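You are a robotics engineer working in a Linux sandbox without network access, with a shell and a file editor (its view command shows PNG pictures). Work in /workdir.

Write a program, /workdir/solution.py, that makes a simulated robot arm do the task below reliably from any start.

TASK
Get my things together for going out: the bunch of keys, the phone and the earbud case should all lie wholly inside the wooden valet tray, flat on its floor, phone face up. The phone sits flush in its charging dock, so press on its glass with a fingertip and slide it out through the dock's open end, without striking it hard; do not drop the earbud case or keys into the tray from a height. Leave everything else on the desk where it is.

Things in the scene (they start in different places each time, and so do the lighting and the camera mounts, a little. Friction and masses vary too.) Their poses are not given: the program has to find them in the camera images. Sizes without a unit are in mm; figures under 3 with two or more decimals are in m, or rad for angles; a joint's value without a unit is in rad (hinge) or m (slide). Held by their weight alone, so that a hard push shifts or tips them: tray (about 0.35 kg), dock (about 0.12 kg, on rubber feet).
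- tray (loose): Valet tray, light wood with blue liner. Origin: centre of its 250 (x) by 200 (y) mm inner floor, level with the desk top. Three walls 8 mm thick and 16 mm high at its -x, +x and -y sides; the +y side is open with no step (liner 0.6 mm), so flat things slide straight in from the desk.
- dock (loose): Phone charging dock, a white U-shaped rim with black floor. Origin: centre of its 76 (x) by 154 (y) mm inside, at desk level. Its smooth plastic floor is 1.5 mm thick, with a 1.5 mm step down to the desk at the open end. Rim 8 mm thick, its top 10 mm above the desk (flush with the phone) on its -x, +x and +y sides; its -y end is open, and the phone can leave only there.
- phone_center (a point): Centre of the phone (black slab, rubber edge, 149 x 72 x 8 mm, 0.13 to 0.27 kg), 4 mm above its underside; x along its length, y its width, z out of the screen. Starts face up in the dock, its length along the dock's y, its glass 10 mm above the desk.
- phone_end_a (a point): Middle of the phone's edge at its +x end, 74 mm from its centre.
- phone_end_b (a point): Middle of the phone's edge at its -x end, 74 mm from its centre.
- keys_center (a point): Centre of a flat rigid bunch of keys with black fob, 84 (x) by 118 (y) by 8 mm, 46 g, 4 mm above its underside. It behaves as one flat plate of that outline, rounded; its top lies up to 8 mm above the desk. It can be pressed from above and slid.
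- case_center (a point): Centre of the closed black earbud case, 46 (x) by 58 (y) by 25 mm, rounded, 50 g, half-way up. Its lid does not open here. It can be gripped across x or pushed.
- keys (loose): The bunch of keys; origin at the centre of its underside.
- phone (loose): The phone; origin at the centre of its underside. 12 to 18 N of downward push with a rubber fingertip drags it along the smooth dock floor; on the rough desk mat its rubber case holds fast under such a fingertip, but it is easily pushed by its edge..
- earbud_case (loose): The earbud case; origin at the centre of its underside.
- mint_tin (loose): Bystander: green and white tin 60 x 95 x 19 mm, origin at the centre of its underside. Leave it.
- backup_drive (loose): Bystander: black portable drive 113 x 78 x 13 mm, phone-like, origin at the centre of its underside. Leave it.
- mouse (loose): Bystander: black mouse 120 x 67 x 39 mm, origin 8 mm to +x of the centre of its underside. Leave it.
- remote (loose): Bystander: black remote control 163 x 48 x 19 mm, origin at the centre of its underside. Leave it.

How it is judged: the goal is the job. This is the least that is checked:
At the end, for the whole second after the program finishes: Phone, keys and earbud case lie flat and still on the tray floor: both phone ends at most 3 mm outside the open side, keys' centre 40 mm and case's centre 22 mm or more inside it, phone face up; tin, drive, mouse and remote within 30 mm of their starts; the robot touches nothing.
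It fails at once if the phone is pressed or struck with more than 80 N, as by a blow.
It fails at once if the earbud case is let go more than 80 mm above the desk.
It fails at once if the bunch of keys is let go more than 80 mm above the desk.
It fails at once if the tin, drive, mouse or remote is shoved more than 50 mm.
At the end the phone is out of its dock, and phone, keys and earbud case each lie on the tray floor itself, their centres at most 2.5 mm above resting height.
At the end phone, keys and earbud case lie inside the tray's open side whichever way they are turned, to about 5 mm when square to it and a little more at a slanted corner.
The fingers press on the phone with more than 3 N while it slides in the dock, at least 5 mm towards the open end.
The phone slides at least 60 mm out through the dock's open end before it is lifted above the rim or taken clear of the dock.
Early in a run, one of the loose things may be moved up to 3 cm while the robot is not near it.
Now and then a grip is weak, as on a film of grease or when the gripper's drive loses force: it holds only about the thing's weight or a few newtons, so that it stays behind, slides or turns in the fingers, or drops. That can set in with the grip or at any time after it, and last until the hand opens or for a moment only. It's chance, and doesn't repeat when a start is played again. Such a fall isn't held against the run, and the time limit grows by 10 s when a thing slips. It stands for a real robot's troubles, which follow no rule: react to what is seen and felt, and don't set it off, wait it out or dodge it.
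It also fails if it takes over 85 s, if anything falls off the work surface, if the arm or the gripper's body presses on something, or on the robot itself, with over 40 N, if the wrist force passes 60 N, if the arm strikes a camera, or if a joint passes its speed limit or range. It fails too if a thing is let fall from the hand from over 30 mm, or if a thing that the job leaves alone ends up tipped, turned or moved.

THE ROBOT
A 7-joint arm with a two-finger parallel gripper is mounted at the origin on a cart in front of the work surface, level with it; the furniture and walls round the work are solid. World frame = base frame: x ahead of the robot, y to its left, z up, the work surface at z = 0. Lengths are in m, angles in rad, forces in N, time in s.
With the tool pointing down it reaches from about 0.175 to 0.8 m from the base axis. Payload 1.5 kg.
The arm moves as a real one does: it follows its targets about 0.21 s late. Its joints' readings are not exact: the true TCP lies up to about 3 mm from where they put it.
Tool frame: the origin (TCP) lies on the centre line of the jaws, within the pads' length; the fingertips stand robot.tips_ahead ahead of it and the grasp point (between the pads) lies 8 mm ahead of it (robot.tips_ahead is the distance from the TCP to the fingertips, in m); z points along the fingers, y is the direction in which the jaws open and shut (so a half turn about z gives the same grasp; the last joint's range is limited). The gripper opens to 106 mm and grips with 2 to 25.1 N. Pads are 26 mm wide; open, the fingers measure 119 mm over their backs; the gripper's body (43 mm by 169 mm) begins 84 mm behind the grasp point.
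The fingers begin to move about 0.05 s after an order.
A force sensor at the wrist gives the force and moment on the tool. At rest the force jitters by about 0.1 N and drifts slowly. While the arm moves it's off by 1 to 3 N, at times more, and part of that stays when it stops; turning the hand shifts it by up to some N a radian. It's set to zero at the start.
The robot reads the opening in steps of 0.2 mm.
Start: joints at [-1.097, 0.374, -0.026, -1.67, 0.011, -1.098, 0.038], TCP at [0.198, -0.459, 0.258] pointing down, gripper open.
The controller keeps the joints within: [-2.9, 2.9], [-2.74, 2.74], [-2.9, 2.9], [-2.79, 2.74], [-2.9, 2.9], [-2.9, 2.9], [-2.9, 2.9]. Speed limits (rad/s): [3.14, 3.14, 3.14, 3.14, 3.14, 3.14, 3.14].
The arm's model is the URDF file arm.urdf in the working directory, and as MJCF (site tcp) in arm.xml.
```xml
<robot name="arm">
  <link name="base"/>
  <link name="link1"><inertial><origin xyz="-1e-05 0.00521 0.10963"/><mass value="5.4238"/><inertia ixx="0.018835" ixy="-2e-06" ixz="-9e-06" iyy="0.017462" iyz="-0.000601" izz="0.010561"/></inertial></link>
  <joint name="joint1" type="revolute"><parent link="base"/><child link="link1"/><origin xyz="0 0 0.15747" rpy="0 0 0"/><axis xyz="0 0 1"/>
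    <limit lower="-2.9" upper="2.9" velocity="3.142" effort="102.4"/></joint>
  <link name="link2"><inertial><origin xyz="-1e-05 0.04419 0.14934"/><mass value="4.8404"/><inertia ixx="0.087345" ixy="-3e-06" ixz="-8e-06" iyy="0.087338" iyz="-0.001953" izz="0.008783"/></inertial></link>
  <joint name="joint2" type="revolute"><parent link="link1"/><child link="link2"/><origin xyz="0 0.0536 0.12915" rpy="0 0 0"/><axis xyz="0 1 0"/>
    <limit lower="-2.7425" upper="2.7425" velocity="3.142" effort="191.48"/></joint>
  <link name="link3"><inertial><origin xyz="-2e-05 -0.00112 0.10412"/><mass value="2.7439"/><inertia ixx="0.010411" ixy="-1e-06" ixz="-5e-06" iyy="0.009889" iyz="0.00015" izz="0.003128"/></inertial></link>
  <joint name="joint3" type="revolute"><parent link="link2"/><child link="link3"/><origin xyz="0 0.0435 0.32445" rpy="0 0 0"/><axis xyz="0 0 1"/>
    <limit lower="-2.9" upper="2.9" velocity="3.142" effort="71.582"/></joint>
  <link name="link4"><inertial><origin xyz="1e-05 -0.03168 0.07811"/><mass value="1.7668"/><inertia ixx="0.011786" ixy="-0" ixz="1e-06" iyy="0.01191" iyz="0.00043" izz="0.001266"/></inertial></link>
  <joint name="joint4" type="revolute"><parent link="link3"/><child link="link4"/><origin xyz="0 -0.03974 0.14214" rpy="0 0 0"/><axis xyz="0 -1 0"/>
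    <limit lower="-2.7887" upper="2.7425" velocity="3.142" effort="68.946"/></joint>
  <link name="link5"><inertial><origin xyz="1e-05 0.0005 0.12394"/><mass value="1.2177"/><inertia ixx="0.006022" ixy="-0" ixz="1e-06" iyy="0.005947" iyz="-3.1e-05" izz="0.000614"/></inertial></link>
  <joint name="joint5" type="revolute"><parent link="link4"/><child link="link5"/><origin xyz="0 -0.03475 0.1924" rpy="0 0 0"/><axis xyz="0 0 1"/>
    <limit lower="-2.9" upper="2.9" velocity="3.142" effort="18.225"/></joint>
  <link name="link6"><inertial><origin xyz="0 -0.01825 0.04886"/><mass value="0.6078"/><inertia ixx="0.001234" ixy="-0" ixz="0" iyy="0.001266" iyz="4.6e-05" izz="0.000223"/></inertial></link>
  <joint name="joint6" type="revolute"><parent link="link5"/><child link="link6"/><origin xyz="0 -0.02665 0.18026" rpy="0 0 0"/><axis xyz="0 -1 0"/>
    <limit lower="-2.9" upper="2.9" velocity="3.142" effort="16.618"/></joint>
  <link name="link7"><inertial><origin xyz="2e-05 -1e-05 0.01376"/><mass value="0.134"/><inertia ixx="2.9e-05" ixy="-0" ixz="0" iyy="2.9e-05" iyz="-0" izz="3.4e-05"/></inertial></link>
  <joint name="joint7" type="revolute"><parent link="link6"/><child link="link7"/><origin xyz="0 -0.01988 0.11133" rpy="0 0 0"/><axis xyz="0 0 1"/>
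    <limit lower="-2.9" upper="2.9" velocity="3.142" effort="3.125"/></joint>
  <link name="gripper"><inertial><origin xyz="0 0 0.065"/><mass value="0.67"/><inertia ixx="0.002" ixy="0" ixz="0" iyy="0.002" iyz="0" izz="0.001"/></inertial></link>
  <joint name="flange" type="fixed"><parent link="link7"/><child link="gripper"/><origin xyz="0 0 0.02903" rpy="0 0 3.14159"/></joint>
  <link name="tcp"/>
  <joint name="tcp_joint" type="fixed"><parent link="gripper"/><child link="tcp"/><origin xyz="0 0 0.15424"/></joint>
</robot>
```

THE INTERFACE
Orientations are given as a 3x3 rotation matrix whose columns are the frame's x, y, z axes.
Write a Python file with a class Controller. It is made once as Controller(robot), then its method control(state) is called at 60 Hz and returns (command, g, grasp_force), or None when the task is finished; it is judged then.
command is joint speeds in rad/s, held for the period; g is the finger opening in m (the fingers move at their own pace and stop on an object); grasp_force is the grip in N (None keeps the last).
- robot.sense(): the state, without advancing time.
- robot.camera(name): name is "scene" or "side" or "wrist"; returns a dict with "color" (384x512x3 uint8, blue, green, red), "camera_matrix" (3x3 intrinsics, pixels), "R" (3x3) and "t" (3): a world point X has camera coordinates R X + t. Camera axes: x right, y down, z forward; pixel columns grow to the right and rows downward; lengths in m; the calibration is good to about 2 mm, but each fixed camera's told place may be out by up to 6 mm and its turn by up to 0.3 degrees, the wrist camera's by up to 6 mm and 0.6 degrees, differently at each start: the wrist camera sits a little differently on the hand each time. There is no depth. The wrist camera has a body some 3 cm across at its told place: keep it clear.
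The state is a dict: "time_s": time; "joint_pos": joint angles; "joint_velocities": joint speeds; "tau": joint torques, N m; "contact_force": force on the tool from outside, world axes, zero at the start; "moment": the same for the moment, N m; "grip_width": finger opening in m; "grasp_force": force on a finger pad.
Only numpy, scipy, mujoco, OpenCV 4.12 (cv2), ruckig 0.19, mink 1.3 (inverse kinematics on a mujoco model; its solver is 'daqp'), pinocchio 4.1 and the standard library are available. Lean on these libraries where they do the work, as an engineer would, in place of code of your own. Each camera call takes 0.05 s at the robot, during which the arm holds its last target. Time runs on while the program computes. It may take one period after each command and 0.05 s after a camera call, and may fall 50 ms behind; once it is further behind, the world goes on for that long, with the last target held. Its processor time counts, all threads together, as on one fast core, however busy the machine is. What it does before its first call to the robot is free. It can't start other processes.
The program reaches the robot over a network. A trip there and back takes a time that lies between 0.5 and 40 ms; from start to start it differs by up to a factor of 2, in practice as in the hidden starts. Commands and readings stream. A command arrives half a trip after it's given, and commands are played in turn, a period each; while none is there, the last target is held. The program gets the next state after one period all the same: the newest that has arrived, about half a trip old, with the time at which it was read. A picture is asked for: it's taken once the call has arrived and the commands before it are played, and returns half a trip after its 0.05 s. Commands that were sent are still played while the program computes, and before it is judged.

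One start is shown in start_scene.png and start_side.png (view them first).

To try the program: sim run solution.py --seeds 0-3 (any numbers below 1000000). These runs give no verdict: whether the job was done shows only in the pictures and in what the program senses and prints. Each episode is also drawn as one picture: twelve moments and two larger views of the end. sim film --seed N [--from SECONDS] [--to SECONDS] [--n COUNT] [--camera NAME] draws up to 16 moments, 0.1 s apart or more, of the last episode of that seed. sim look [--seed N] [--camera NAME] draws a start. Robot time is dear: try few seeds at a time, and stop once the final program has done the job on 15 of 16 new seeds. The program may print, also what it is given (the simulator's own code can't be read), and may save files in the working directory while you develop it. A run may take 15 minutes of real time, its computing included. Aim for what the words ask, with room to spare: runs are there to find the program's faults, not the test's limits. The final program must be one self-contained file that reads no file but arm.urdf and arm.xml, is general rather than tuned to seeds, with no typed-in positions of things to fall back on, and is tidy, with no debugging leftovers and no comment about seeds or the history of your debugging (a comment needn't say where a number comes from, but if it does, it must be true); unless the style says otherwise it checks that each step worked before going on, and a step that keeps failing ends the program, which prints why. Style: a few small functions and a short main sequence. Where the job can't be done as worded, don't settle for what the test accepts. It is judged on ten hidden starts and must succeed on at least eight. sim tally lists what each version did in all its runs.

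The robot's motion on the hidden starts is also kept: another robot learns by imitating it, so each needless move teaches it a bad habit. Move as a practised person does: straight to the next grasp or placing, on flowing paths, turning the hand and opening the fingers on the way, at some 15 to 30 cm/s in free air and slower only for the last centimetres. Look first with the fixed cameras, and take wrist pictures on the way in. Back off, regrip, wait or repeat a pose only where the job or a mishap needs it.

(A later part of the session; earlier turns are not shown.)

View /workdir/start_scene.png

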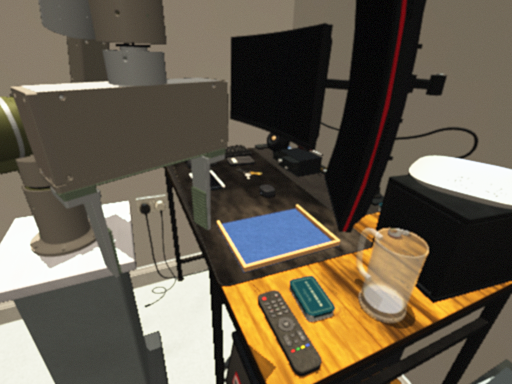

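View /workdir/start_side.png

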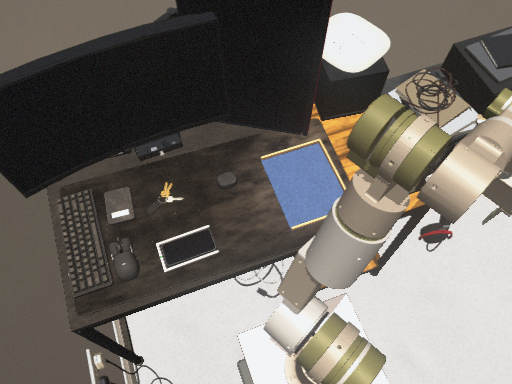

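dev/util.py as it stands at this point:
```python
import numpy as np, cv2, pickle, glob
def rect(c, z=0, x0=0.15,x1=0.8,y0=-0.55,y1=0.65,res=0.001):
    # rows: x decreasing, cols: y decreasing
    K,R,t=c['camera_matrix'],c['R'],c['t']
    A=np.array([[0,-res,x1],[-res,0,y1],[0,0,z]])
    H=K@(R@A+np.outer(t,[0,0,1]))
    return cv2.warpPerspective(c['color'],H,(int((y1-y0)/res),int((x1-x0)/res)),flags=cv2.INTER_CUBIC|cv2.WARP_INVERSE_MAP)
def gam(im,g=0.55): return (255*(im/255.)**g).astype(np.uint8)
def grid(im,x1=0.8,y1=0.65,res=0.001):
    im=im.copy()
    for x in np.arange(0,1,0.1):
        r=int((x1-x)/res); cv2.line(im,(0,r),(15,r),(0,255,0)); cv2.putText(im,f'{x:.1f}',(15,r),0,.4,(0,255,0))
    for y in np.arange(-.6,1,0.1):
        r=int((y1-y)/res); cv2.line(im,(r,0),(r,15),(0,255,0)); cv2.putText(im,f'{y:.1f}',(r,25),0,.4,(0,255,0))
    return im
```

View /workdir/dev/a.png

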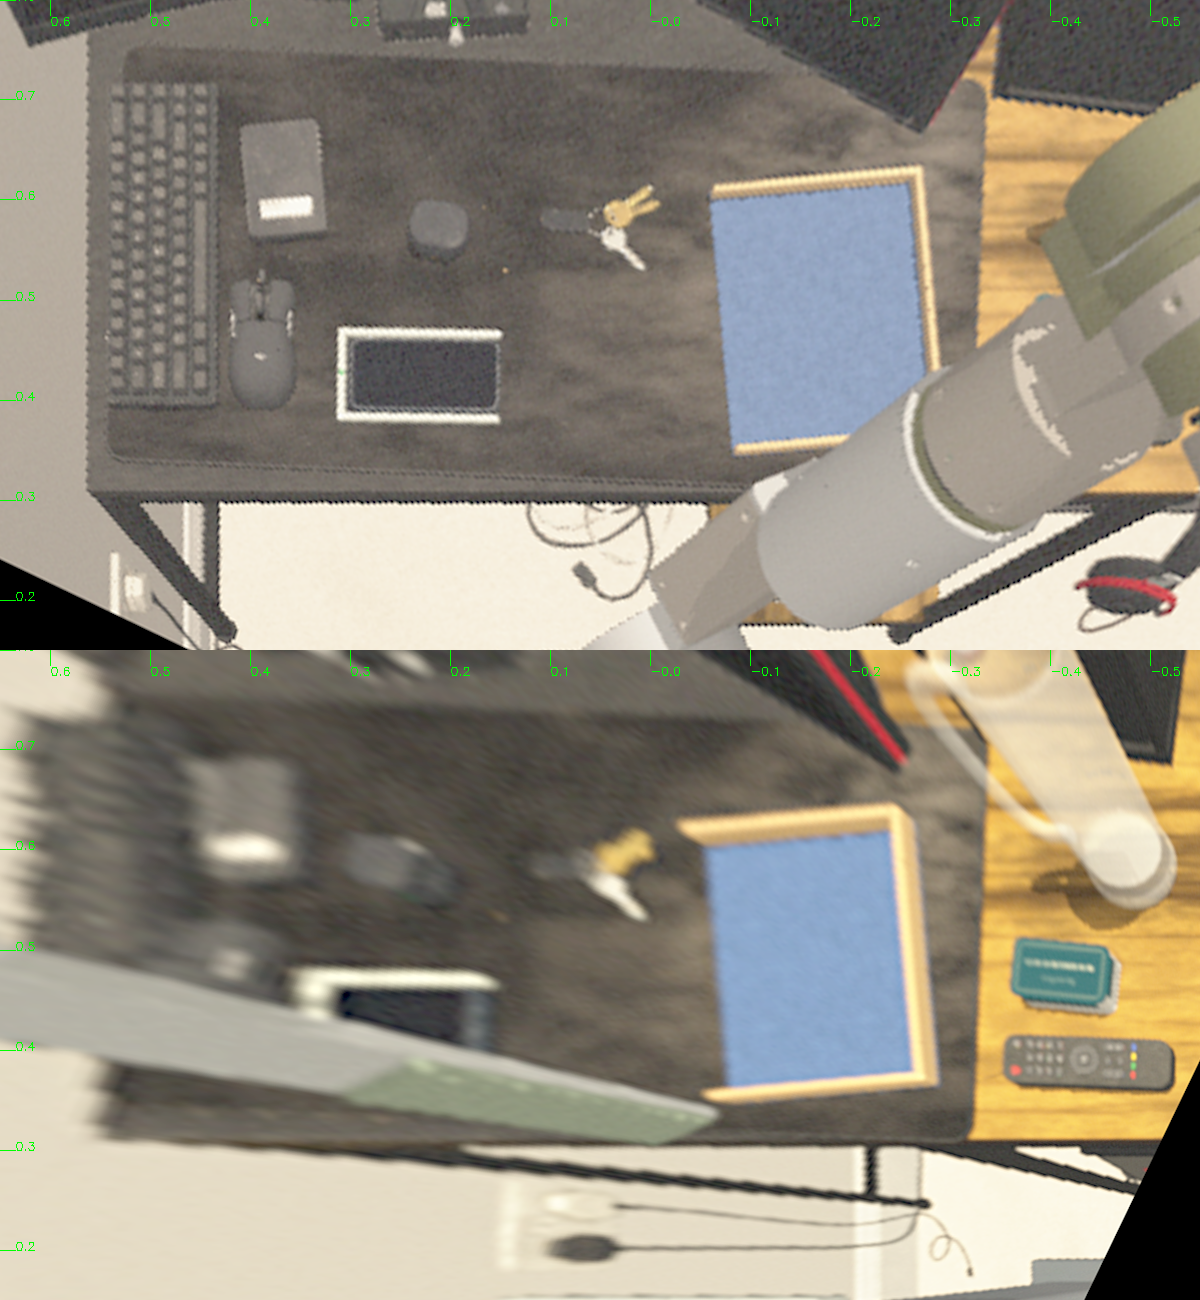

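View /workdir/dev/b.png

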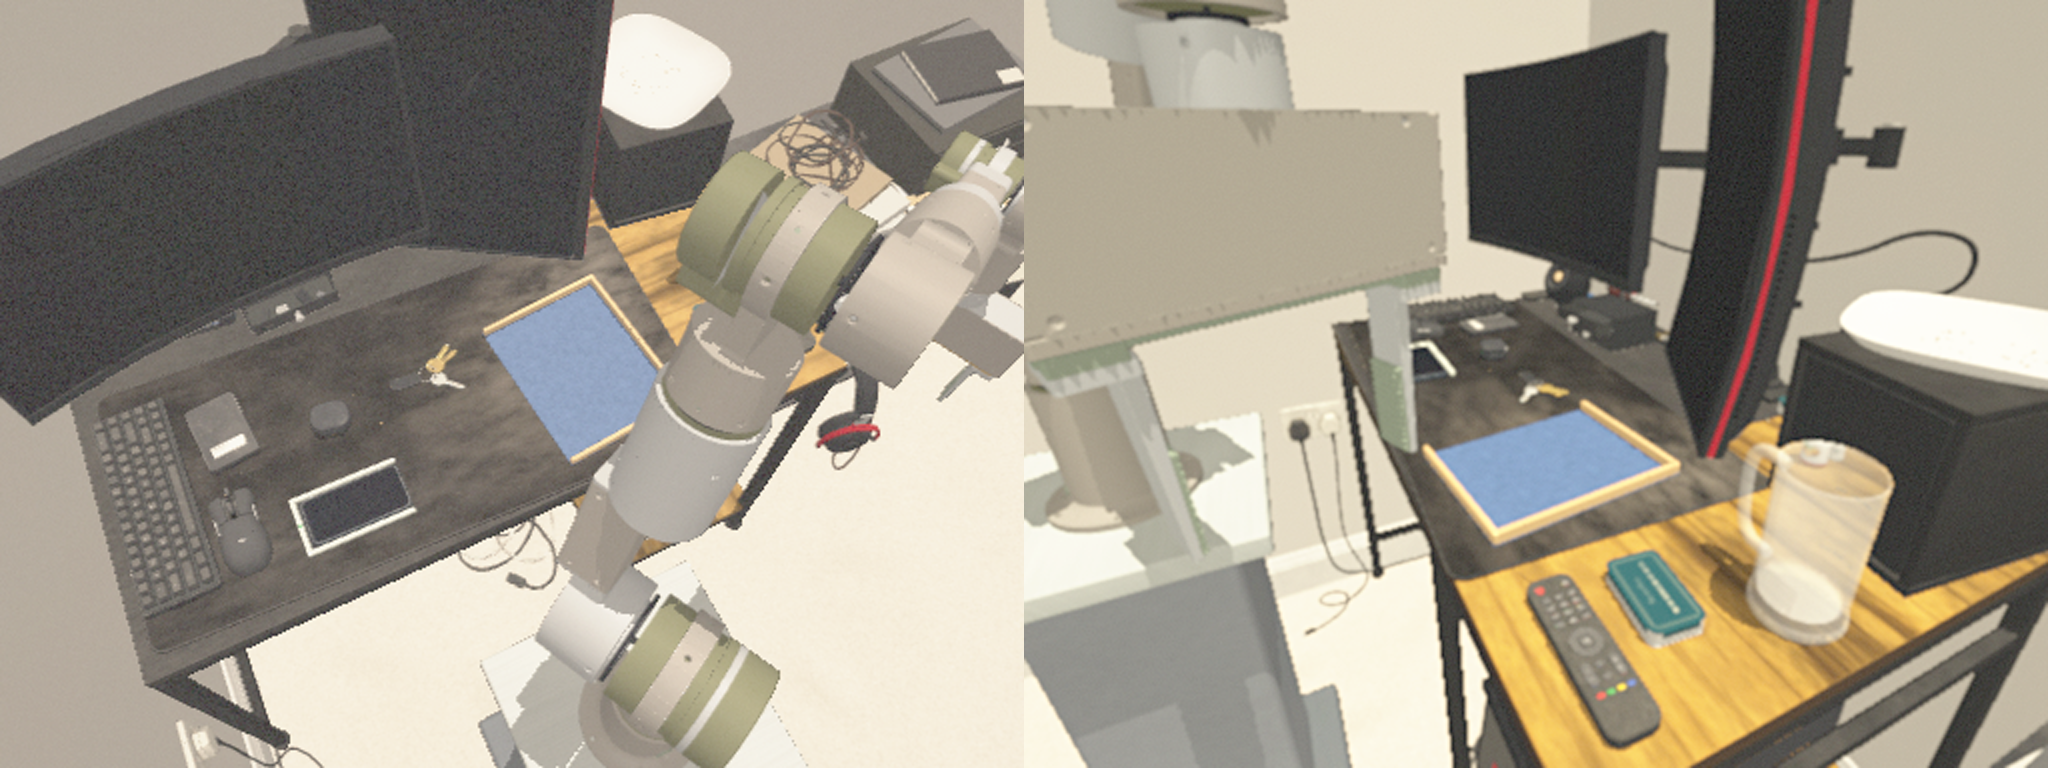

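```bash
cd /workdir; cat > dev/trial.py <<'E'
import numpy as np, pickle, time, mujoco, mink
from ruckig import Ruckig, InputParameter, Trajectory
DT=1/60
def tool_rot(yaw):
    c,s=np.cos(yaw),np.sin(yaw)
    return np.array([[-s,c,0],[c,s,0],[0,0,-1]])@np.diag([SG,SG,1])
class Controller:
    def __init__(s, robot):
        global SG
        s.r=robot
        s.m=mujoco.MjModel.from_xml_path('arm.xml')
        s.cfg=mink.Configuration(s.m); s.meas=mink.Configuration(s.m)
        s.task=mink.FrameTask('tcp','site',1.0,0.5)
        s.post=mink.PostureTask(s.m,cost=np.array([0,0,1,0,0,0,0])*0.02+1e-4)
        s.st=robot.sense()
        s.cfg.update(s.st['joint_pos']); s.post.set_target(s.st['joint_pos'])
        T=s.cfg.get_transform_frame_to_world('tcp','site'); R=T.rotation().as_matrix()
        print(R,T.translation())
        SG=np.sign(R[0,1])
        yaw=np.arctan2(SG*R[1,1],SG*R[0,1])
        s.base=np.r_[T.translation()-[0,0,.019],yaw]; s.goal=s.base.copy(); s.legs=[]
        s.g=0.106; s.f=20; s.log=[]; s.pics=[]; s.tag=''
        s.gen=s.main()
    def tip(s):
        s.meas.update(s.st['joint_pos']); T=s.meas.get_transform_frame_to_world('tcp','site')
        return T.translation()+T.rotation().as_matrix()[:,2]*.019
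    def move(s,goal,v=0.25,lead=0):
        d=np.array(goal,float)-s.goal; s.goal=np.array(goal,float)
        L=max(np.linalg.norm(d[:3]),abs(d[3])*.2,1e-6)
        i=InputParameter(1); i.target_position=[L]; i.max_velocity=[v]; i.max_acceleration=[0.8]; i.max_jerk=[6]
        tr=Trajectory(1); Ruckig(1).calculate(i,tr)
        leg=[d,tr,L,0.]; s.legs.append(leg)
        while leg[3]<tr.duration-lead: yield
    def wait(s,T):
        for _ in range(int(T*60)): yield
    def pic(s,tag,names=('wrist',)):
        for n in names:
            c=s.r.camera(n); c['tag']=tag; c['name']=n; c['before']=s.st; c['after']=s.r.sense(); s.pics.append(c)
    def control(s,st):
        s.st=st
        try: next(s.gen)
        except StopIteration:
            pickle.dump((s.log,s.pics),open('/workdir/dev/trial.pkl','wb')); return None
        p=s.base.copy()
        for l in s.legs:
            l[3]+=DT; p+=l[0]*l[1].at_time(min(l[3],l[1].duration))[0][0]/l[2]
        s.task.set_target(mink.SE3.from_rotation_and_translation(mink.SO3.from_matrix(tool_rot(p[3])),p[:3]+[0,0,.019]))
        v=mink.solve_ik(s.cfg,[s.task,s.post],DT,'daqp',damping=1e-6)
        v=np.clip(v,-2,2)
        s.cfg.integrate_inplace(v,DT)
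        s.log.append(dict(st,tag=s.tag,p=p,tip=s.tip(),qt=s.cfg.q.copy(),g=s.g))
        return v,s.g,s.f
    def press(s,F,v=0.01):
        f0=s.st['contact_force'][2]; s.f0=f0
        while s.st['contact_force'][2]-f0<F and s.goal[2]>-0.01:
            s.base[2]-=v*DT; s.goal[2]-=v*DT; yield
    def hold(s,gen,F):
        for _ in gen:
            dz=np.clip((s.st['contact_force'][2]-s.f0-F)*1e-4,-.003,.003)*DT
            s.base[2]+=dz; s.goal[2]+=dz; yield
    def main(s):
        s.pic('start',('wrist','side','scene'))
        s.tag='go'
        yield from s.move([.45,-.17,.20,0],lead=.3); s.pic('tray_moving')
        yield from s.move([.55,0.0,.13,0],lead=.3); s.pic('keys_moving')
        yield from s.move([.57,0.05,.07,0]); yield from s.wait(.5); s.pic('keys_still',('wrist','side','scene'))
        s.g=0
        yield from s.move([.57,0.05,.014,0],.1); yield from s.wait(.6); s.pic('keys_low')
        s.tag='kpress'
        yield from s.press(2,.006); yield from s.wait(.6)
        s.tag='kslide'
        yield from s.hold(s.move([.55,-0.15,s.goal[2],.1],.1),4); yield from s.wait(.4)
        s.tag='go2'; s.pic('keys_in',('wrist','side','scene'))
        yield from s.move([.55,-0.15,.1,.1],lead=.2); s.g=.085; s.pic('keys_up')
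        yield from s.move([.55,0.16,.13,0],lead=.4); s.pic('case_moving')
        yield from s.move([.559,0.211,.07,0]);  yield from s.wait(.5); s.pic('case_still')
        yield from s.move([.559,0.211,.007,0],.1);  yield from s.wait(.3); s.pic('case_low')
        s.tag='cgrip'; s.g=0; yield from s.wait(1.2); s.pic('case_grip')
        s.tag='carry'
        yield from s.move([.559,0.211,.035,0],lead=.2)
        yield from s.move([.495,-.228,.035,.1],lead=.2); s.pic('case_carry')
        yield from s.move([.495,-.228,.008,.1],.1); yield from s.wait(.3)
        s.g=.06; yield from s.wait(.5); s.tag='go3'
        yield from s.move([.495,-.228,.12,.1],lead=.2); s.pic('case_up')
        yield from s.move([.43,.22,.13,0],lead=.4); s.pic('dock_moving'); s.g=0
        yield from s.move([.421,.28,.06,0]); yield from s.wait(.5); s.pic('dock_still',('wrist','side','scene'))
        yield from s.move([.421,.28,.016,0],.1); yield from s.wait(.5); s.pic('dock_low')
        s.tag='ppress'
        yield from s.press(9,.005); yield from s.hold(s.wait(1.),14)
        s.tag='pslide'
        yield from s.hold(s.move([.420,.125,s.goal[2],0],.06),14); yield from s.wait(.4)
        s.tag='go4'
        yield from s.move([.42,.125,.06,0]); s.g=.106; s.pic('phone_up')
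        yield from s.move([.42,.075,.06,0]); yield from s.wait(.6); s.pic('phone_still',('wrist','side','scene'))
        yield from s.move([.42,.075,.14,0]); yield from s.wait(.4); s.pic('phone_high',('wrist',))
E
sim run dev/trial.py --seeds 0
```

```text
seed 0: ran (36.94 s)
  peaks (forces smoothed over 0.04 s; joint_speed as a share of its limit): {'wrist_N': 20.75, 'joint_speed': 0.26}
  printed:
    [[ 0.39585829 -0.91831074 -0.00126284]
     [-0.91828262 -0.39585634  0.00740154]
     [-0.00729682 -0.00177032 -0.99997181]] [ 0.19733264 -0.45582642  0.25501503]
seed 0 drawn, picture: /workdir/pics/film_3_0.png
1 run
```

View /workdir/pics/film_3_0.png

```bash
cd /workdir/dev; cp trial.pkl trial0.pkl; python -c "import matplotlib; print('mpl')"; python -c "
from util import *
log,pics=pickle.load(open('trial0.pkl','rb'))
ims=[]
for c in pics:
  if c['name']=='wrist':
    im=gam(c['color'],.7); cv2.putText(im,c['tag'],(5,20),0,.7,(0,255,0),2); ims.append(im)
while len(ims)%4: ims.append(ims[0]*0)
cv2.imwrite('a.png',np.vstack([np.hstack(ims[i:i+4]) for i in range(0,len(ims),4)]))
np.set_printoptions(precision=4,suppress=True,linewidth=200)
for i,l in enumerate(log):
  if i%(6 if l['tag'] in('kpress','ppress','cgrip') else 15)==0: print(l['tag'],round(l['time_s'],2),(l['p'][:3]*1000).round(1),((l['tip']-l['p'][:3])*1000).round(1),l['contact_force'].round(1),round(l['grip_width']*1000,1),round(l['grasp_force'],1))
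"
```

View /workdir/dev/a.png

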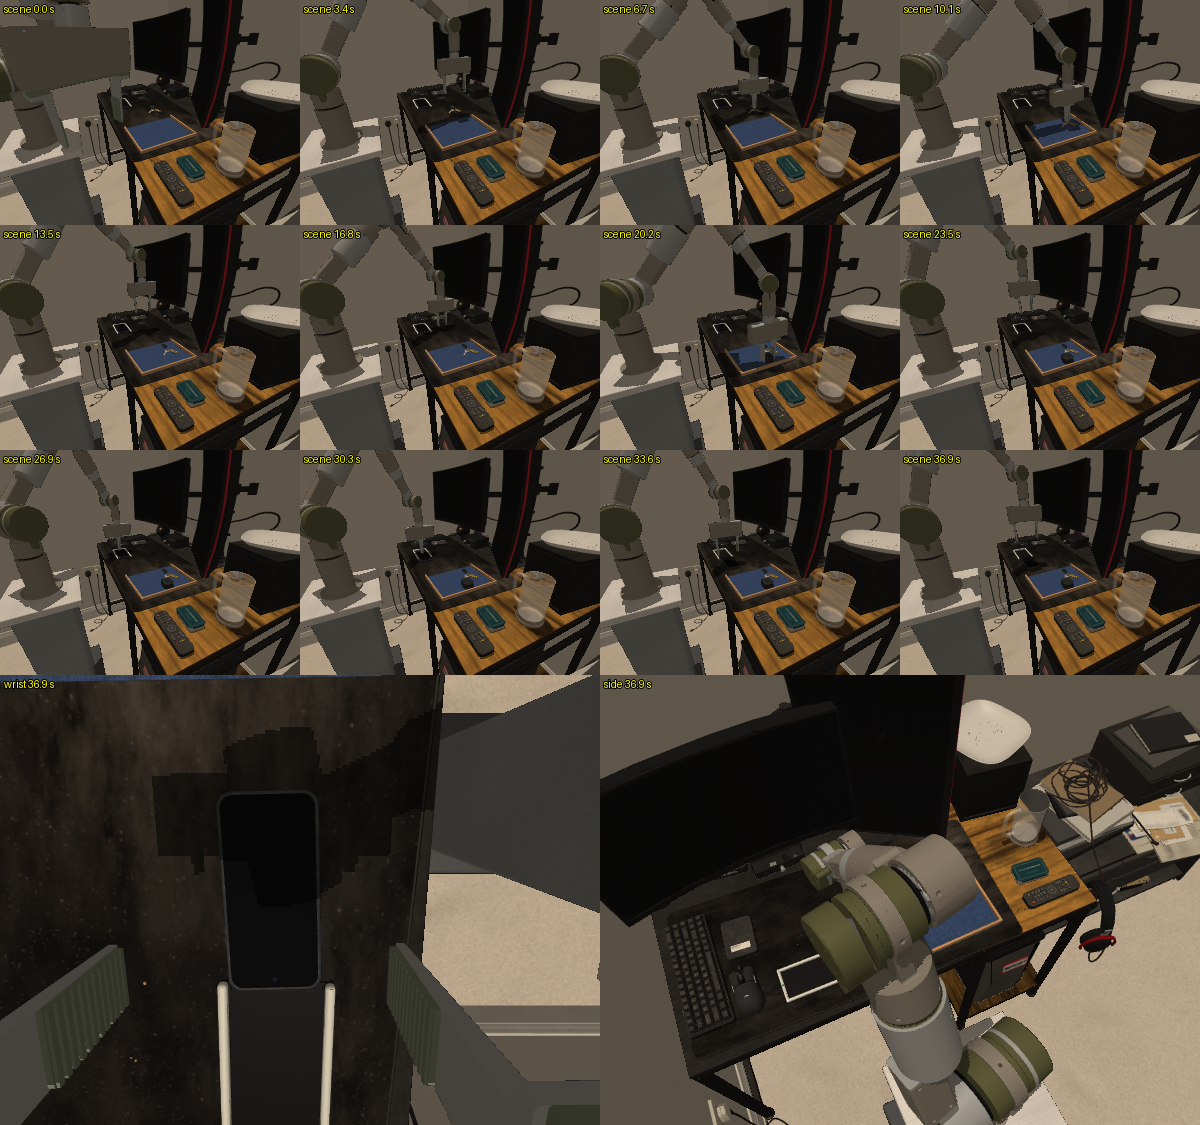

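```text
go 0.0 [ 197.3 -455.8  236. ] [-0.   0.1  0. ] [0. 0. 0.] 106.0 0.0
go 0.47 [ 208.3 -443.4  234.5] [-10.2 -14.    3.1] [-0.  -0.4 -0.3] 106.0 0.0
go 0.72 [ 245.8 -401.   229.1] [-33.1 -41.1   6.9] [-1.7 -1.8 -0.2] 106.0 0.0
go 0.97 [ 287.  -354.4  223.2] [-37.3 -47.4   8.1] [-1.8 -0.8 -0.8] 106.0 0.0
go 1.23 [ 328.2 -307.8  217.4] [-37.2 -47.9   8.3] [ 0.8  0.2 -0.2] 106.0 0.0
go 1.48 [ 369.4 -261.2  211.5] [-36.9 -47.8   8.5] [0.7 0.2 0.3] 106.0 0.0
go 1.73 [ 410.6 -214.6  205.6] [-37.5 -47.2   8.6] [ 1.4  1.  -0.6] 106.0 0.0
go 2.06 [ 444.3 -176.3  200.7] [-18.3 -25.    5.6] [2.  0.6 0.1] 106.0 0.0
go 2.31 [ 463.9 -146.4  190.3] [-17.3 -30.3  12.2] [0.7 0.5 1.2] 106.0 0.0
go 2.56 [493.1 -96.8 169.9] [-24.9 -47.5  21.1] [ 0.6 -0.7  0.8] 106.0 0.0
go 2.81 [522.9 -46.  149. ] [-26.  -50.2  22.4] [ 1.5 -0.5 -0.6] 106.0 0.0
go 3.13 [546.6  -5.6 131.8] [-12.9 -26.4  12.9] [ 1.3  0.7 -0.6] 106.0 0.0
go 3.38 [557.9  19.8 106.2] [ -7.5 -25.8  26.3] [ 0.8 -0.5 -0.6] 106.0 0.0
go 3.63 [568.5  46.3  74.4] [ -5.8 -25.5  30.8] [-0.1 -0.7 -1.9] 106.0 0.0
go 3.88 [570.  50.  70.] [ 1.4 -5.4  7.7] [ 1.7 -0.2 -0.6] 106.0 0.0
go 4.13 [570.  50.  70.] [ 4.1 -1.6  3.1] [ 1.1 -1.   0.1] 106.0 0.0
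go 4.62 [570.   50.   69.7] [ 4.2 -0.8  2.5] [ 1.  -0.5 -0.1] 106.0 0.0
go 4.88 [570.   50.   51.2] [ 5.2 -0.6 19.4] [ 0.9 -0.9  0.2] 65.4 0.0
go 5.12 [570.   50.   26.2] [ 4.7 -0.6 25.1] [-0.7 -0.5 -0.8] 9.8 0.0
go 5.38 [570.  50.  14.] [ 4.3 -0.5 13.2] [ 0.9  0.  -0.1] 0.5 0.0
go 5.62 [570.  50.  14.] [ 4.5 -0.5  3.3] [ 0.8 -0.1  0. ] 0.5 0.0
go 5.88 [570.  50.  14.] [ 4.6 -0.5  2.3] [ 1.1 -0.5  0.1] 0.5 0.0
kpress 6.1 [570.   50.   13.8] [ 4.4 -0.5  2.2] [ 1.1 -0.1  0.1] 0.5 0.0
kpress 6.2 [570.   50.   13.2] [ 4.4 -0.5  2.8] [ 1.1 -0.2  0.1] 0.5 0.0
kpress 6.3 [570.   50.   12.6] [ 4.5 -0.5  3.2] [ 0.9 -0.5  0. ] 0.5 0.0
kpress 6.4 [570.  50.  12.] [ 4.4 -0.5  3.3] [ 1.  -0.3 -0.2] 0.5 0.0
kpress 6.5 [570.   50.   11.4] [ 4.4 -0.5  3.3] [ 0.8 -0.2 -0. ] 0.5 0.0
kpress 6.6 [570.   50.   10.8] [ 4.4 -0.5  3.3] [ 0.9 -0.4  0. ] 0.5 0.0
kpress 6.7 [570.   50.   10.2] [ 4.4 -0.5  3.3] [ 1.4 -0.2  0.2] 0.5 0.0
kpress 6.8 [570.   50.    9.6] [ 4.4 -0.5  3.3] [ 0.9 -0.3  0.1] 0.5 0.0
kpress 6.9 [570.  50.   9.] [ 4.4 -0.5  3.3] [ 0.7 -0.3  0.5] 0.5 0.0
kpress 7.0 [570.   50.    8.4] [ 4.4 -0.5  3.3] [ 0.9 -0.   0.1] 0.5 0.0
kpress 7.1 [570.   50.    7.8] [ 4.4 -0.4  3.3] [1.  0.  0.2] 0.5 0.0
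kpress 7.2 [570.   50.    7.2] [ 4.4 -0.4  3.3] [ 0.9 -0.1  0.1] 0.5 0.0
kpress 7.3 [570.   50.    6.6] [ 4.4 -0.4  3.3] [ 1.1 -0.2 -0.1] 0.5 0.0
kpress 7.4 [570.   50.    6.1] [ 4.4 -0.4  3.5] [ 0.5 -0.1  2.2] 0.5 1.0
kpress 7.5 [570.   50.    6.1] [ 4.6 -0.5  3.4] [ 0.  -0.1  4.9] 0.5 2.4
kpress 7.6 [570.   50.    6.1] [ 4.8 -0.5  3.4] [-0.5  0.1  7.3] 0.5 3.7
kpress 7.7 [570.   50.    6.1] [ 4.8 -0.5  3.4] [-0.6  0.2  7.9] 0.5 3.9
kpress 7.8 [570.   50.    6.1] [ 4.8 -0.5  3.4] [-0.5  0.4  8.1] 0.5 4.0
kpress 7.9 [570.   50.    6.1] [ 4.8 -0.5  3.4] [-0.8  0.4  8.1] 0.5 4.1
kslide 8.2 [569.1  41.2   6.2] [5.7 8.3 3.3] [-0.7  0.3  8.2] 0.5 4.1
kslide 8.45 [566.6  16.4   6.3] [ 9.6 24.7  3.1] [0.1 1.8 9.5] 0.5 4.6
kslide 8.7 [564.2  -8.5   6.4] [ 9.8 25.5  3. ] [1.1 0.8 9.2] 0.5 4.4
kslide 8.95 [561.7 -33.3   6.5] [ 9.7 25.3  2.9] [-0.6  0.8  7.9] 0.5 4.3
kslide 9.2 [559.2 -58.2   6.7] [ 9.6 24.9  2.8] [1.3 0.8 7.7] 0.5 4.1
kslide 9.45 [556.7 -83.1   6.8] [ 9.4 24.6  2.7] [1.2 1.8 8.8] 0.5 4.0
kslide 9.7 [ 554.2 -108.     6.9] [ 8.7 24.4  2.6] [1.5 1.9 7.6] 0.5 4.0
kslide 9.95 [ 551.7 -132.8    6.9] [ 7.8 24.   2.6] [0.5 1.8 5.3] 0.5 3.0
kslide 10.2 [ 550.  -149.9    6.9] [ 6.9 16.   2.5] [0.5 2.1 5.2] 0.5 3.0
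kslide 10.45 [ 550. -150.    7.] [5.2 1.4 2.5] [0.8 1.7 5.7] 0.5 3.0
go2 10.94 [ 550. -150.    7.] [ 5.1 -0.3  2.5] [1.  1.3 6. ] 0.5 3.0
go2 11.19 [ 550.  -150.    26.3] [  5.   -0.3 -16.8] [1.5 0.7 2.8] 0.5 1.5
go2 11.44 [ 550.  -150.    78.6] [  3.   -0.9 -45.6] [ 0.8 -1.6 -2.7] 0.5 0.0
go2 11.78 [ 550.  -146.6  100.2] [  4.5  -5.2 -11.1] [ 0.8 -0.9  0.8] 6.6 0.0
go2 12.03 [ 550.  -105.8  104.3] [  3.8 -40.5  -3.1] [ 0.9 -1.7 -0.6] 59.5 0.0
go2 12.28 [550.  -43.7 110.3] [  4.2 -58.9  -3.3] [ 0.5  1.1 -0.5] 84.8 0.0
go2 12.53 [550.   18.5 116.3] [  5.2 -60.5  -3.1] [0.3 1.8 0. ] 85.0 0.0
go2 12.78 [550.   80.7 122.3] [  3.6 -60.3  -3.8] [ 0.5 -0.1 -1.3] 85.0 0.0
go2 13.11 [550.1 139.9 127.2] [  3.7 -37.5  -0. ] [ 1.2  1.9 -0.2] 85.0 0.0
go2 13.36 [553.6 180.4 105.9] [  0.6 -37.6  22.6] [ 2.1 -0.4 -0.2] 85.0 0.0
go2 13.61 [558.4 207.5  74.1] [ -0.5 -26.2  30.8] [ 0.6  0.  -0.8] 85.0 0.0
go2 13.86 [559. 211.  70.] [ 2.3 -5.   7.5] [ 0.2  0.1 -0.3] 85.0 0.0
go2 14.11 [559. 211.  70.] [ 4.2 -0.2  3.2] [ 1.  -0.2  0.3] 85.0 0.0
go2 14.44 [559.  211.   69.7] [4.2 0.3 2.7] [ 1.  -0.3 -0.1] 85.0 0.0
go2 14.69 [559.  211.   51.2] [ 5.1  0.8 19.5] [ 0.9 -0.4  0.3] 85.0 0.0
go2 14.94 [559.  211.   26.2] [ 4.6  0.8 25.2] [ 0.2 -1.   0. ] 85.0 0.0
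go2 15.19 [559.  211.    7.4] [ 4.4  0.8 19.5] [2.  0.1 0.6] 85.0 0.0
go2 15.44 [559. 211.   7.] [4.1 0.7 4.1] [ 1.2 -0.4  0.1] 85.0 0.0
cgrip 15.59 [559. 211.   7.] [4.6 0.7 2.9] [ 1.  -0.6  0.1] 85.0 0.0
cgrip 15.78 [559. 211.   7.] [4.5 0.7 2.4] [ 1.2 -0.2 -0.2] 83.3 0.0
cgrip 15.88 [559. 211.   7.] [4.4 0.6 2.2] [ 1.1 -0.3  0.1] 66.1 0.0
cgrip 15.97 [559. 211.   7.] [4.4 0.7 2.2] [0.8 0.1 1.5] 47.0 20.1
cgrip 16.07 [559. 211.   7.] [4.4 0.6 2.2] [ 1.  -0.2  0.4] 46.8 20.0
cgrip 16.18 [559. 211.   7.] [4.4 0.6 2.2] [ 0.9 -0.2  0.5] 46.8 20.0
cgrip 16.27 [559. 211.   7.] [4.4 0.6 2.2] [ 0.8 -0.3  1.1] 46.8 20.0
cgrip 16.38 [559. 211.   7.] [4.4 0.6 2.2] [ 0.7 -0.3  1.1] 46.8 20.0
cgrip 16.48 [559. 211.   7.] [4.4 0.6 2.2] [ 0.7 -0.   1.4] 46.8 20.0
cgrip 16.57 [559. 211.   7.] [4.4 0.6 2.2] [ 0.7 -0.1  1.5] 46.8 20.0
cgrip 16.68 [559. 211.   7.] [4.4 0.6 2.2] [ 0.7 -0.2  1.8] 46.8 20.0
cgrip 16.77 [559. 211.   7.] [4.4 0.6 2.2] [ 0.8 -0.1  2. ] 46.8 20.0
carry 17.11 [559.  211.   11.6] [ 4.4  0.6 -2.4] [0.9 0.  2.1] 46.8 20.0
carry 17.36 [558.9 210.4  33.5] [  2.5   0.6 -18.8] [ 0.8 -0.8 -1.3] 46.8 20.0
carry 17.61 [554.8 182.3  35. ] [ 8.1 28.4 -1. ] [ 1.2  1.3 -0.9] 46.8 20.0
carry 17.86 [546.  121.8  35. ] [12.3 55.1  1.7] [ 1.6  1.2 -0.9] 46.8 20.0
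carry 18.11 [537.  60.  35.] [13.8 58.1  2.3] [ 0.2  0.1 -0.9] 46.8 20.0
carry 18.36 [528.   -1.9  35. ] [14.1 57.9  2.5] [ 1.2 -0.3  1.8] 46.8 20.0
carry 18.61 [519.  -63.7  35. ] [14.1 57.4  2.6] [ 0.4  2.  -1. ] 46.8 20.0
carry 18.86 [ 509.9 -125.5   35. ] [13.9 56.9  2.6] [ 1.1  2.3 -1.2] 46.8 20.0
carry 19.11 [ 500.9 -187.2   35. ] [12.7 56.5  3. ] [-0.2 -1.2 -0.5] 46.8 20.0
carry 19.44 [ 495.4 -225.5   34.9] [ 6.  17.8  3. ] [ 0.3 -0.  -1.2] 46.8 20.0
carry 19.69 [ 495.  -228.    17.9] [ 3.7  0.7 18.2] [ 0.5 -0.7 -0.7] 46.8 20.0
carry 19.94 [ 495. -228.    8.] [ 4.5 -1.9 10.8] [ 0.4 -0.7 -0.9] 46.8 20.0
carry 20.19 [ 495. -228.    8.] [ 4.2 -2.4  2.8] [ 0.9 -0.1 -0.2] 46.8 20.0
carry 20.44 [ 495. -228.    8.] [ 4.2 -2.7  2.2] [ 1.  -0.   0.2] 58.3 0.0
carry 20.69 [ 495. -228.    8.] [ 3.8 -2.5  1.9] [ 1.2 -0.2  0.1] 60.0 0.0
go3 20.94 [ 495.  -228.    17.6] [ 3.8 -2.5 -7.8] [ 0.9 -0.3  0.1] 60.0 0.0
go3 21.19 [ 495.  -228.    68.9] [  1.5  -1.3 -45.6] [ 1.2 -0.3  0.1] 60.0 0.0
go3 21.44 [ 495.  -228.   114.5] [  3.2  -2.3 -40.4] [-0.3 -0.4  1. ] 60.0 0.0
go3 21.77 [ 492.6 -211.6  120.4] [  4.7 -18.6  -4.3] [1.1 0.5 0.1] 60.0 0.0
go3 22.02 [ 484.5 -155.3  121.6] [ 10.4 -53.4   0.4] [ 0.2 -0.3  0.1] 60.0 0.0
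go3 22.27 [475.5 -93.5 123. ] [ 12.8 -60.1   1.2] [ 0.4 -0.5  0.7] 60.0 0.0
go3 22.52 [466.5 -31.7 124.4] [ 13.5 -60.3   1.5] [0.6 0.5 0.1] 60.0 0.0
go3 22.77 [457.5  30.2 125.8] [ 13.8 -59.9   1.7] [ 0.4 -1.3 -0.2] 60.0 0.0
go3 23.02 [448.6  92.  127.1] [ 13.9 -59.4   1.7] [-1.2  0.4 -0.8] 60.0 0.0
go3 23.27 [439.6 153.8 128.5] [ 12.7 -59.3   1.2] [ 0.1 -0.7 -0.2] 60.0 0.0
go3 23.6 [431.5 209.7 127.2] [  9.8 -40.5   4.8] [ 2.  -0.   0.3] 53.9 0.0
go3 23.85 [425.8 248.1  97.3] [  9.3 -36.3  30.3] [1.8 0.5 1.3] 4.2 0.0
go3 24.1 [421.5 276.5  64.1] [  7.9 -25.8  33.1] [ 0.9  1.2 -0.1] 0.5 0.0
go3 24.35 [421. 280.  60.] [ 4.1 -3.9  8.2] [ 0.7 -0.2  0.7] 0.5 0.0
go3 24.6 [421. 280.  60.] [4.3 1.2 2.9] [ 1.  -0.1  0.4] 0.5 0.0
go3 25.09 [421.  280.   59.7] [4.1 1.7 2.2] [ 0.9 -0.1 -0.1] 0.5 0.0
go3 25.34 [421.  280.   41.2] [ 4.9  2.3 18.9] [ 0.  -0.5  0.5] 0.5 0.0
go3 25.59 [421.  280.   18.3] [ 4.6  2.2 22.8] [ 1.9 -1.  -0.4] 0.5 0.0
go3 25.84 [421. 280.  16.] [3.8 1.8 5.3] [ 1.  -0.6  0.1] 0.5 0.0
go3 26.09 [421. 280.  16.] [4.4 2.  2.3] [ 1.  -0.5  0.4] 0.5 0.0
ppress 26.24 [421.  280.   15.9] [4.3 2.  2. ] [ 0.8 -0.4  0.3] 0.5 0.0
ppress 26.42 [421.  280.   15.4] [4.2 1.9 2.3] [ 1.1 -0.5  0.1] 0.5 0.0
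ppress 26.52 [421.  280.   14.9] [4.2 1.9 2.7] [ 0.9 -0.2  0.1] 0.5 0.0
ppress 26.62 [421.  280.   14.4] [4.2 1.9 2.8] [ 0.7 -0.3  0.2] 0.5 0.0
ppress 26.72 [421.  280.   13.9] [4.2 1.9 2.8] [ 0.9 -0.4  0. ] 0.5 0.0
ppress 26.82 [421.  280.   13.4] [4.2 1.9 2.8] [ 0.8 -0.5  0.1] 0.5 0.0
ppress 26.92 [421.  280.   12.9] [4.2 1.9 2.8] [ 1.  -0.3 -0. ] 0.5 0.0
ppress 27.02 [421.  280.   12.4] [4.2 1.9 2.8] [ 1.1 -0.7  0.3] 0.5 0.0
ppress 27.12 [421.  280.   11.9] [4.2 1.9 2.8] [ 1.3 -0.1 -0.3] 0.5 0.0
ppress 27.22 [421.  280.   11.4] [4.2 1.9 2.8] [ 1.  -0.3 -0. ] 0.5 0.0
ppress 27.32 [421.  280.   10.9] [4.2 1.9 2.8] [ 1.3 -0.1 -0.2] 0.5 0.0
ppress 27.42 [421.  280.   10.4] [4.2 1.9 2.8] [ 1.  -0.3  0.2] 0.5 0.0
ppress 27.52 [421.  280.    9.9] [4.2 1.9 2.8] [1.3 0.1 0.3] 0.5 0.0
ppress 27.62 [421.  280.    9.4] [4.2 1.9 2.8] [ 1.1 -0.   0.3] 0.5 0.0
ppress 27.72 [421.  280.    8.9] [4.2 1.9 3. ] [ 0.6 -0.1  2.3] 0.5 1.2
ppress 27.82 [421.  280.    8.4] [4.2 1.9 3.5] [-0.3 -0.4  5.8] 0.5 2.8
ppress 27.92 [421. 280.   8.] [4.2 1.9 3.9] [-1.2 -0.7  9.3] 0.5 4.6
ppress 28.02 [421. 280.   8.] [4.2 1.9 3.9] [-1.9 -0.6 12. ] 0.5 6.0
ppress 28.12 [421.  280.    7.9] [4.2 1.9 3.9] [-2.5 -0.8 13.9] 0.5 6.9
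ppress 28.22 [421.  280.    7.9] [4.2 1.9 3.9] [-2.7 -0.8 14.6] 0.5 7.2
ppress 28.32 [421. 280.   8.] [4.2 1.9 3.9] [-2.8 -0.8 14.8] 0.5 7.4
ppress 28.42 [421. 280.   8.] [4.2 1.9 3.9] [-2.9 -0.8 15.1] 0.5 7.4
ppress 28.52 [421. 280.   8.] [4.2 1.9 3.8] [-2.8 -1.  15. ] 0.5 7.4
ppress 28.62 [421. 280.   8.] [4.2 1.9 3.8] [-2.7 -0.8 15. ] 0.5 7.4
ppress 28.72 [421. 280.   8.] [4.2 1.9 3.8] [-2.7 -0.9 15.1] 0.5 7.4
ppress 28.82 [421. 280.   8.] [4.2 1.9 3.8] [-2.6 -1.  14.9] 0.5 7.4
pslide 28.92 [421. 280.   8.] [4.2 1.9 3.8] [-2.8 -1.1 14.9] 0.5 7.4
pslide 29.17 [420.9 270.    8. ] [ 4.3 11.9  3.8] [-2.8 -0.5 16.8] 0.5 8.3
pslide 29.42 [420.8 255.    8.1] [ 6.4 22.3  3.8] [-1.9  5.1 15.1] 0.5 7.0
pslide 29.67 [420.7 240.    8.1] [ 5.9 23.3  3.7] [-2.8  6.3 14.7] 0.5 7.8
pslide 29.92 [420.6 225.    8.1] [ 5.3 24.   3.7] [-3.5  8.  16.3] 0.5 8.5
pslide 30.17 [420.5 210.    8.2] [ 4.7 24.6  3.6] [-4.6  8.1 18.8] 0.5 9.1
pslide 30.42 [420.5 195.    8.3] [ 5.5 24.   3.5] [-3.3  7.5 17.3] 0.5 8.7
pslide 30.67 [420.4 180.    8.3] [ 6.2 23.2  3.4] [-3.4  6.9 16.8] 0.5 8.2
pslide 30.92 [420.3 165.    8.4] [ 6.4 23.2  3.3] [-2.4  6.9 16.1] 0.5 8.1
pslide 31.17 [420.2 150.    8.5] [ 6.1 22.8  3.2] [-3.6  8.1 16.9] 0.5 8.6
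pslide 31.42 [420.1 135.    8.5] [ 5.8 22.3  3.1] [-3.9  7.1 17.8] 0.5 8.8
pslide 31.67 [420.  125.    8.6] [ 6.1 16.2  2.9] [-2.   6.5 15.9] 0.5 7.8
pslide 31.92 [420.  125.    8.6] [6.6 6.2 2.8] [-1.4  4.  13.6] 0.5 6.9
go4 32.17 [420.  125.    8.9] [6.8 4.7 2.5] [-0.9  3.9 13.8] 0.5 6.8
go4 32.42 [420.  125.   32.4] [  5.7   2.7 -20.6] [ 0.9 -0.3  0.1] 0.5 0.0
go4 32.67 [420.  125.   59.3] [  3.6   0.4 -22.7] [ 1.  -1.2 -0.7] 0.5 0.0
go4 33.0 [420.  121.6  60. ] [ 4.2  3.8 -0.1] [ 0.7 -0.4  0.3] 6.6 0.0
go4 33.25 [420.  89.  60.] [ 5.6 29.7  1.7] [ 2.8  0.8 -0. ] 59.5 0.0
go4 33.5 [420.  75.  60.] [ 5.  13.1  1.6] [0.9 0.6 0.3] 104.4 0.0
go4 33.75 [420.  75.  60.] [4.8 1.3 1.6] [ 1.4 -0.4 -0.4] 106.0 0.0
go4 34.0 [420.  75.  60.] [4.6 0.3 1.6] [ 1.2 -0.4  0.3] 106.0 0.0
go4 34.48 [420.   75.   62.4] [ 4.6  0.2 -0.8] [ 1.2 -0.2  0. ] 106.0 0.0
go4 34.73 [420.   75.   98.7] [  2.3  -0.2 -31.8] [ 1.2 -0.5 -0.2] 106.0 0.0
go4 34.98 [420.   75.  136.9] [  3.9  -0.1 -33. ] [ 0.3 -1.7 -1.6] 106.0 0.0
go4 35.23 [420.  75. 140.] [ 4.3 -0.2 -3.8] [ 1.4 -0.5  0.7] 106.0 0.0
go4 35.48 [420.  75. 140.] [ 3.8 -0.4  1. ] [ 0.9 -0.5 -0.1] 106.0 0.0
Traceback (most recent call last):
  File "<string>", line 1, in <module>
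    import matplotlib; print('mpl')
    ^^^^^^^^^^^^^^^^^
ModuleNotFoundError: No module named 'matplotlib'
```

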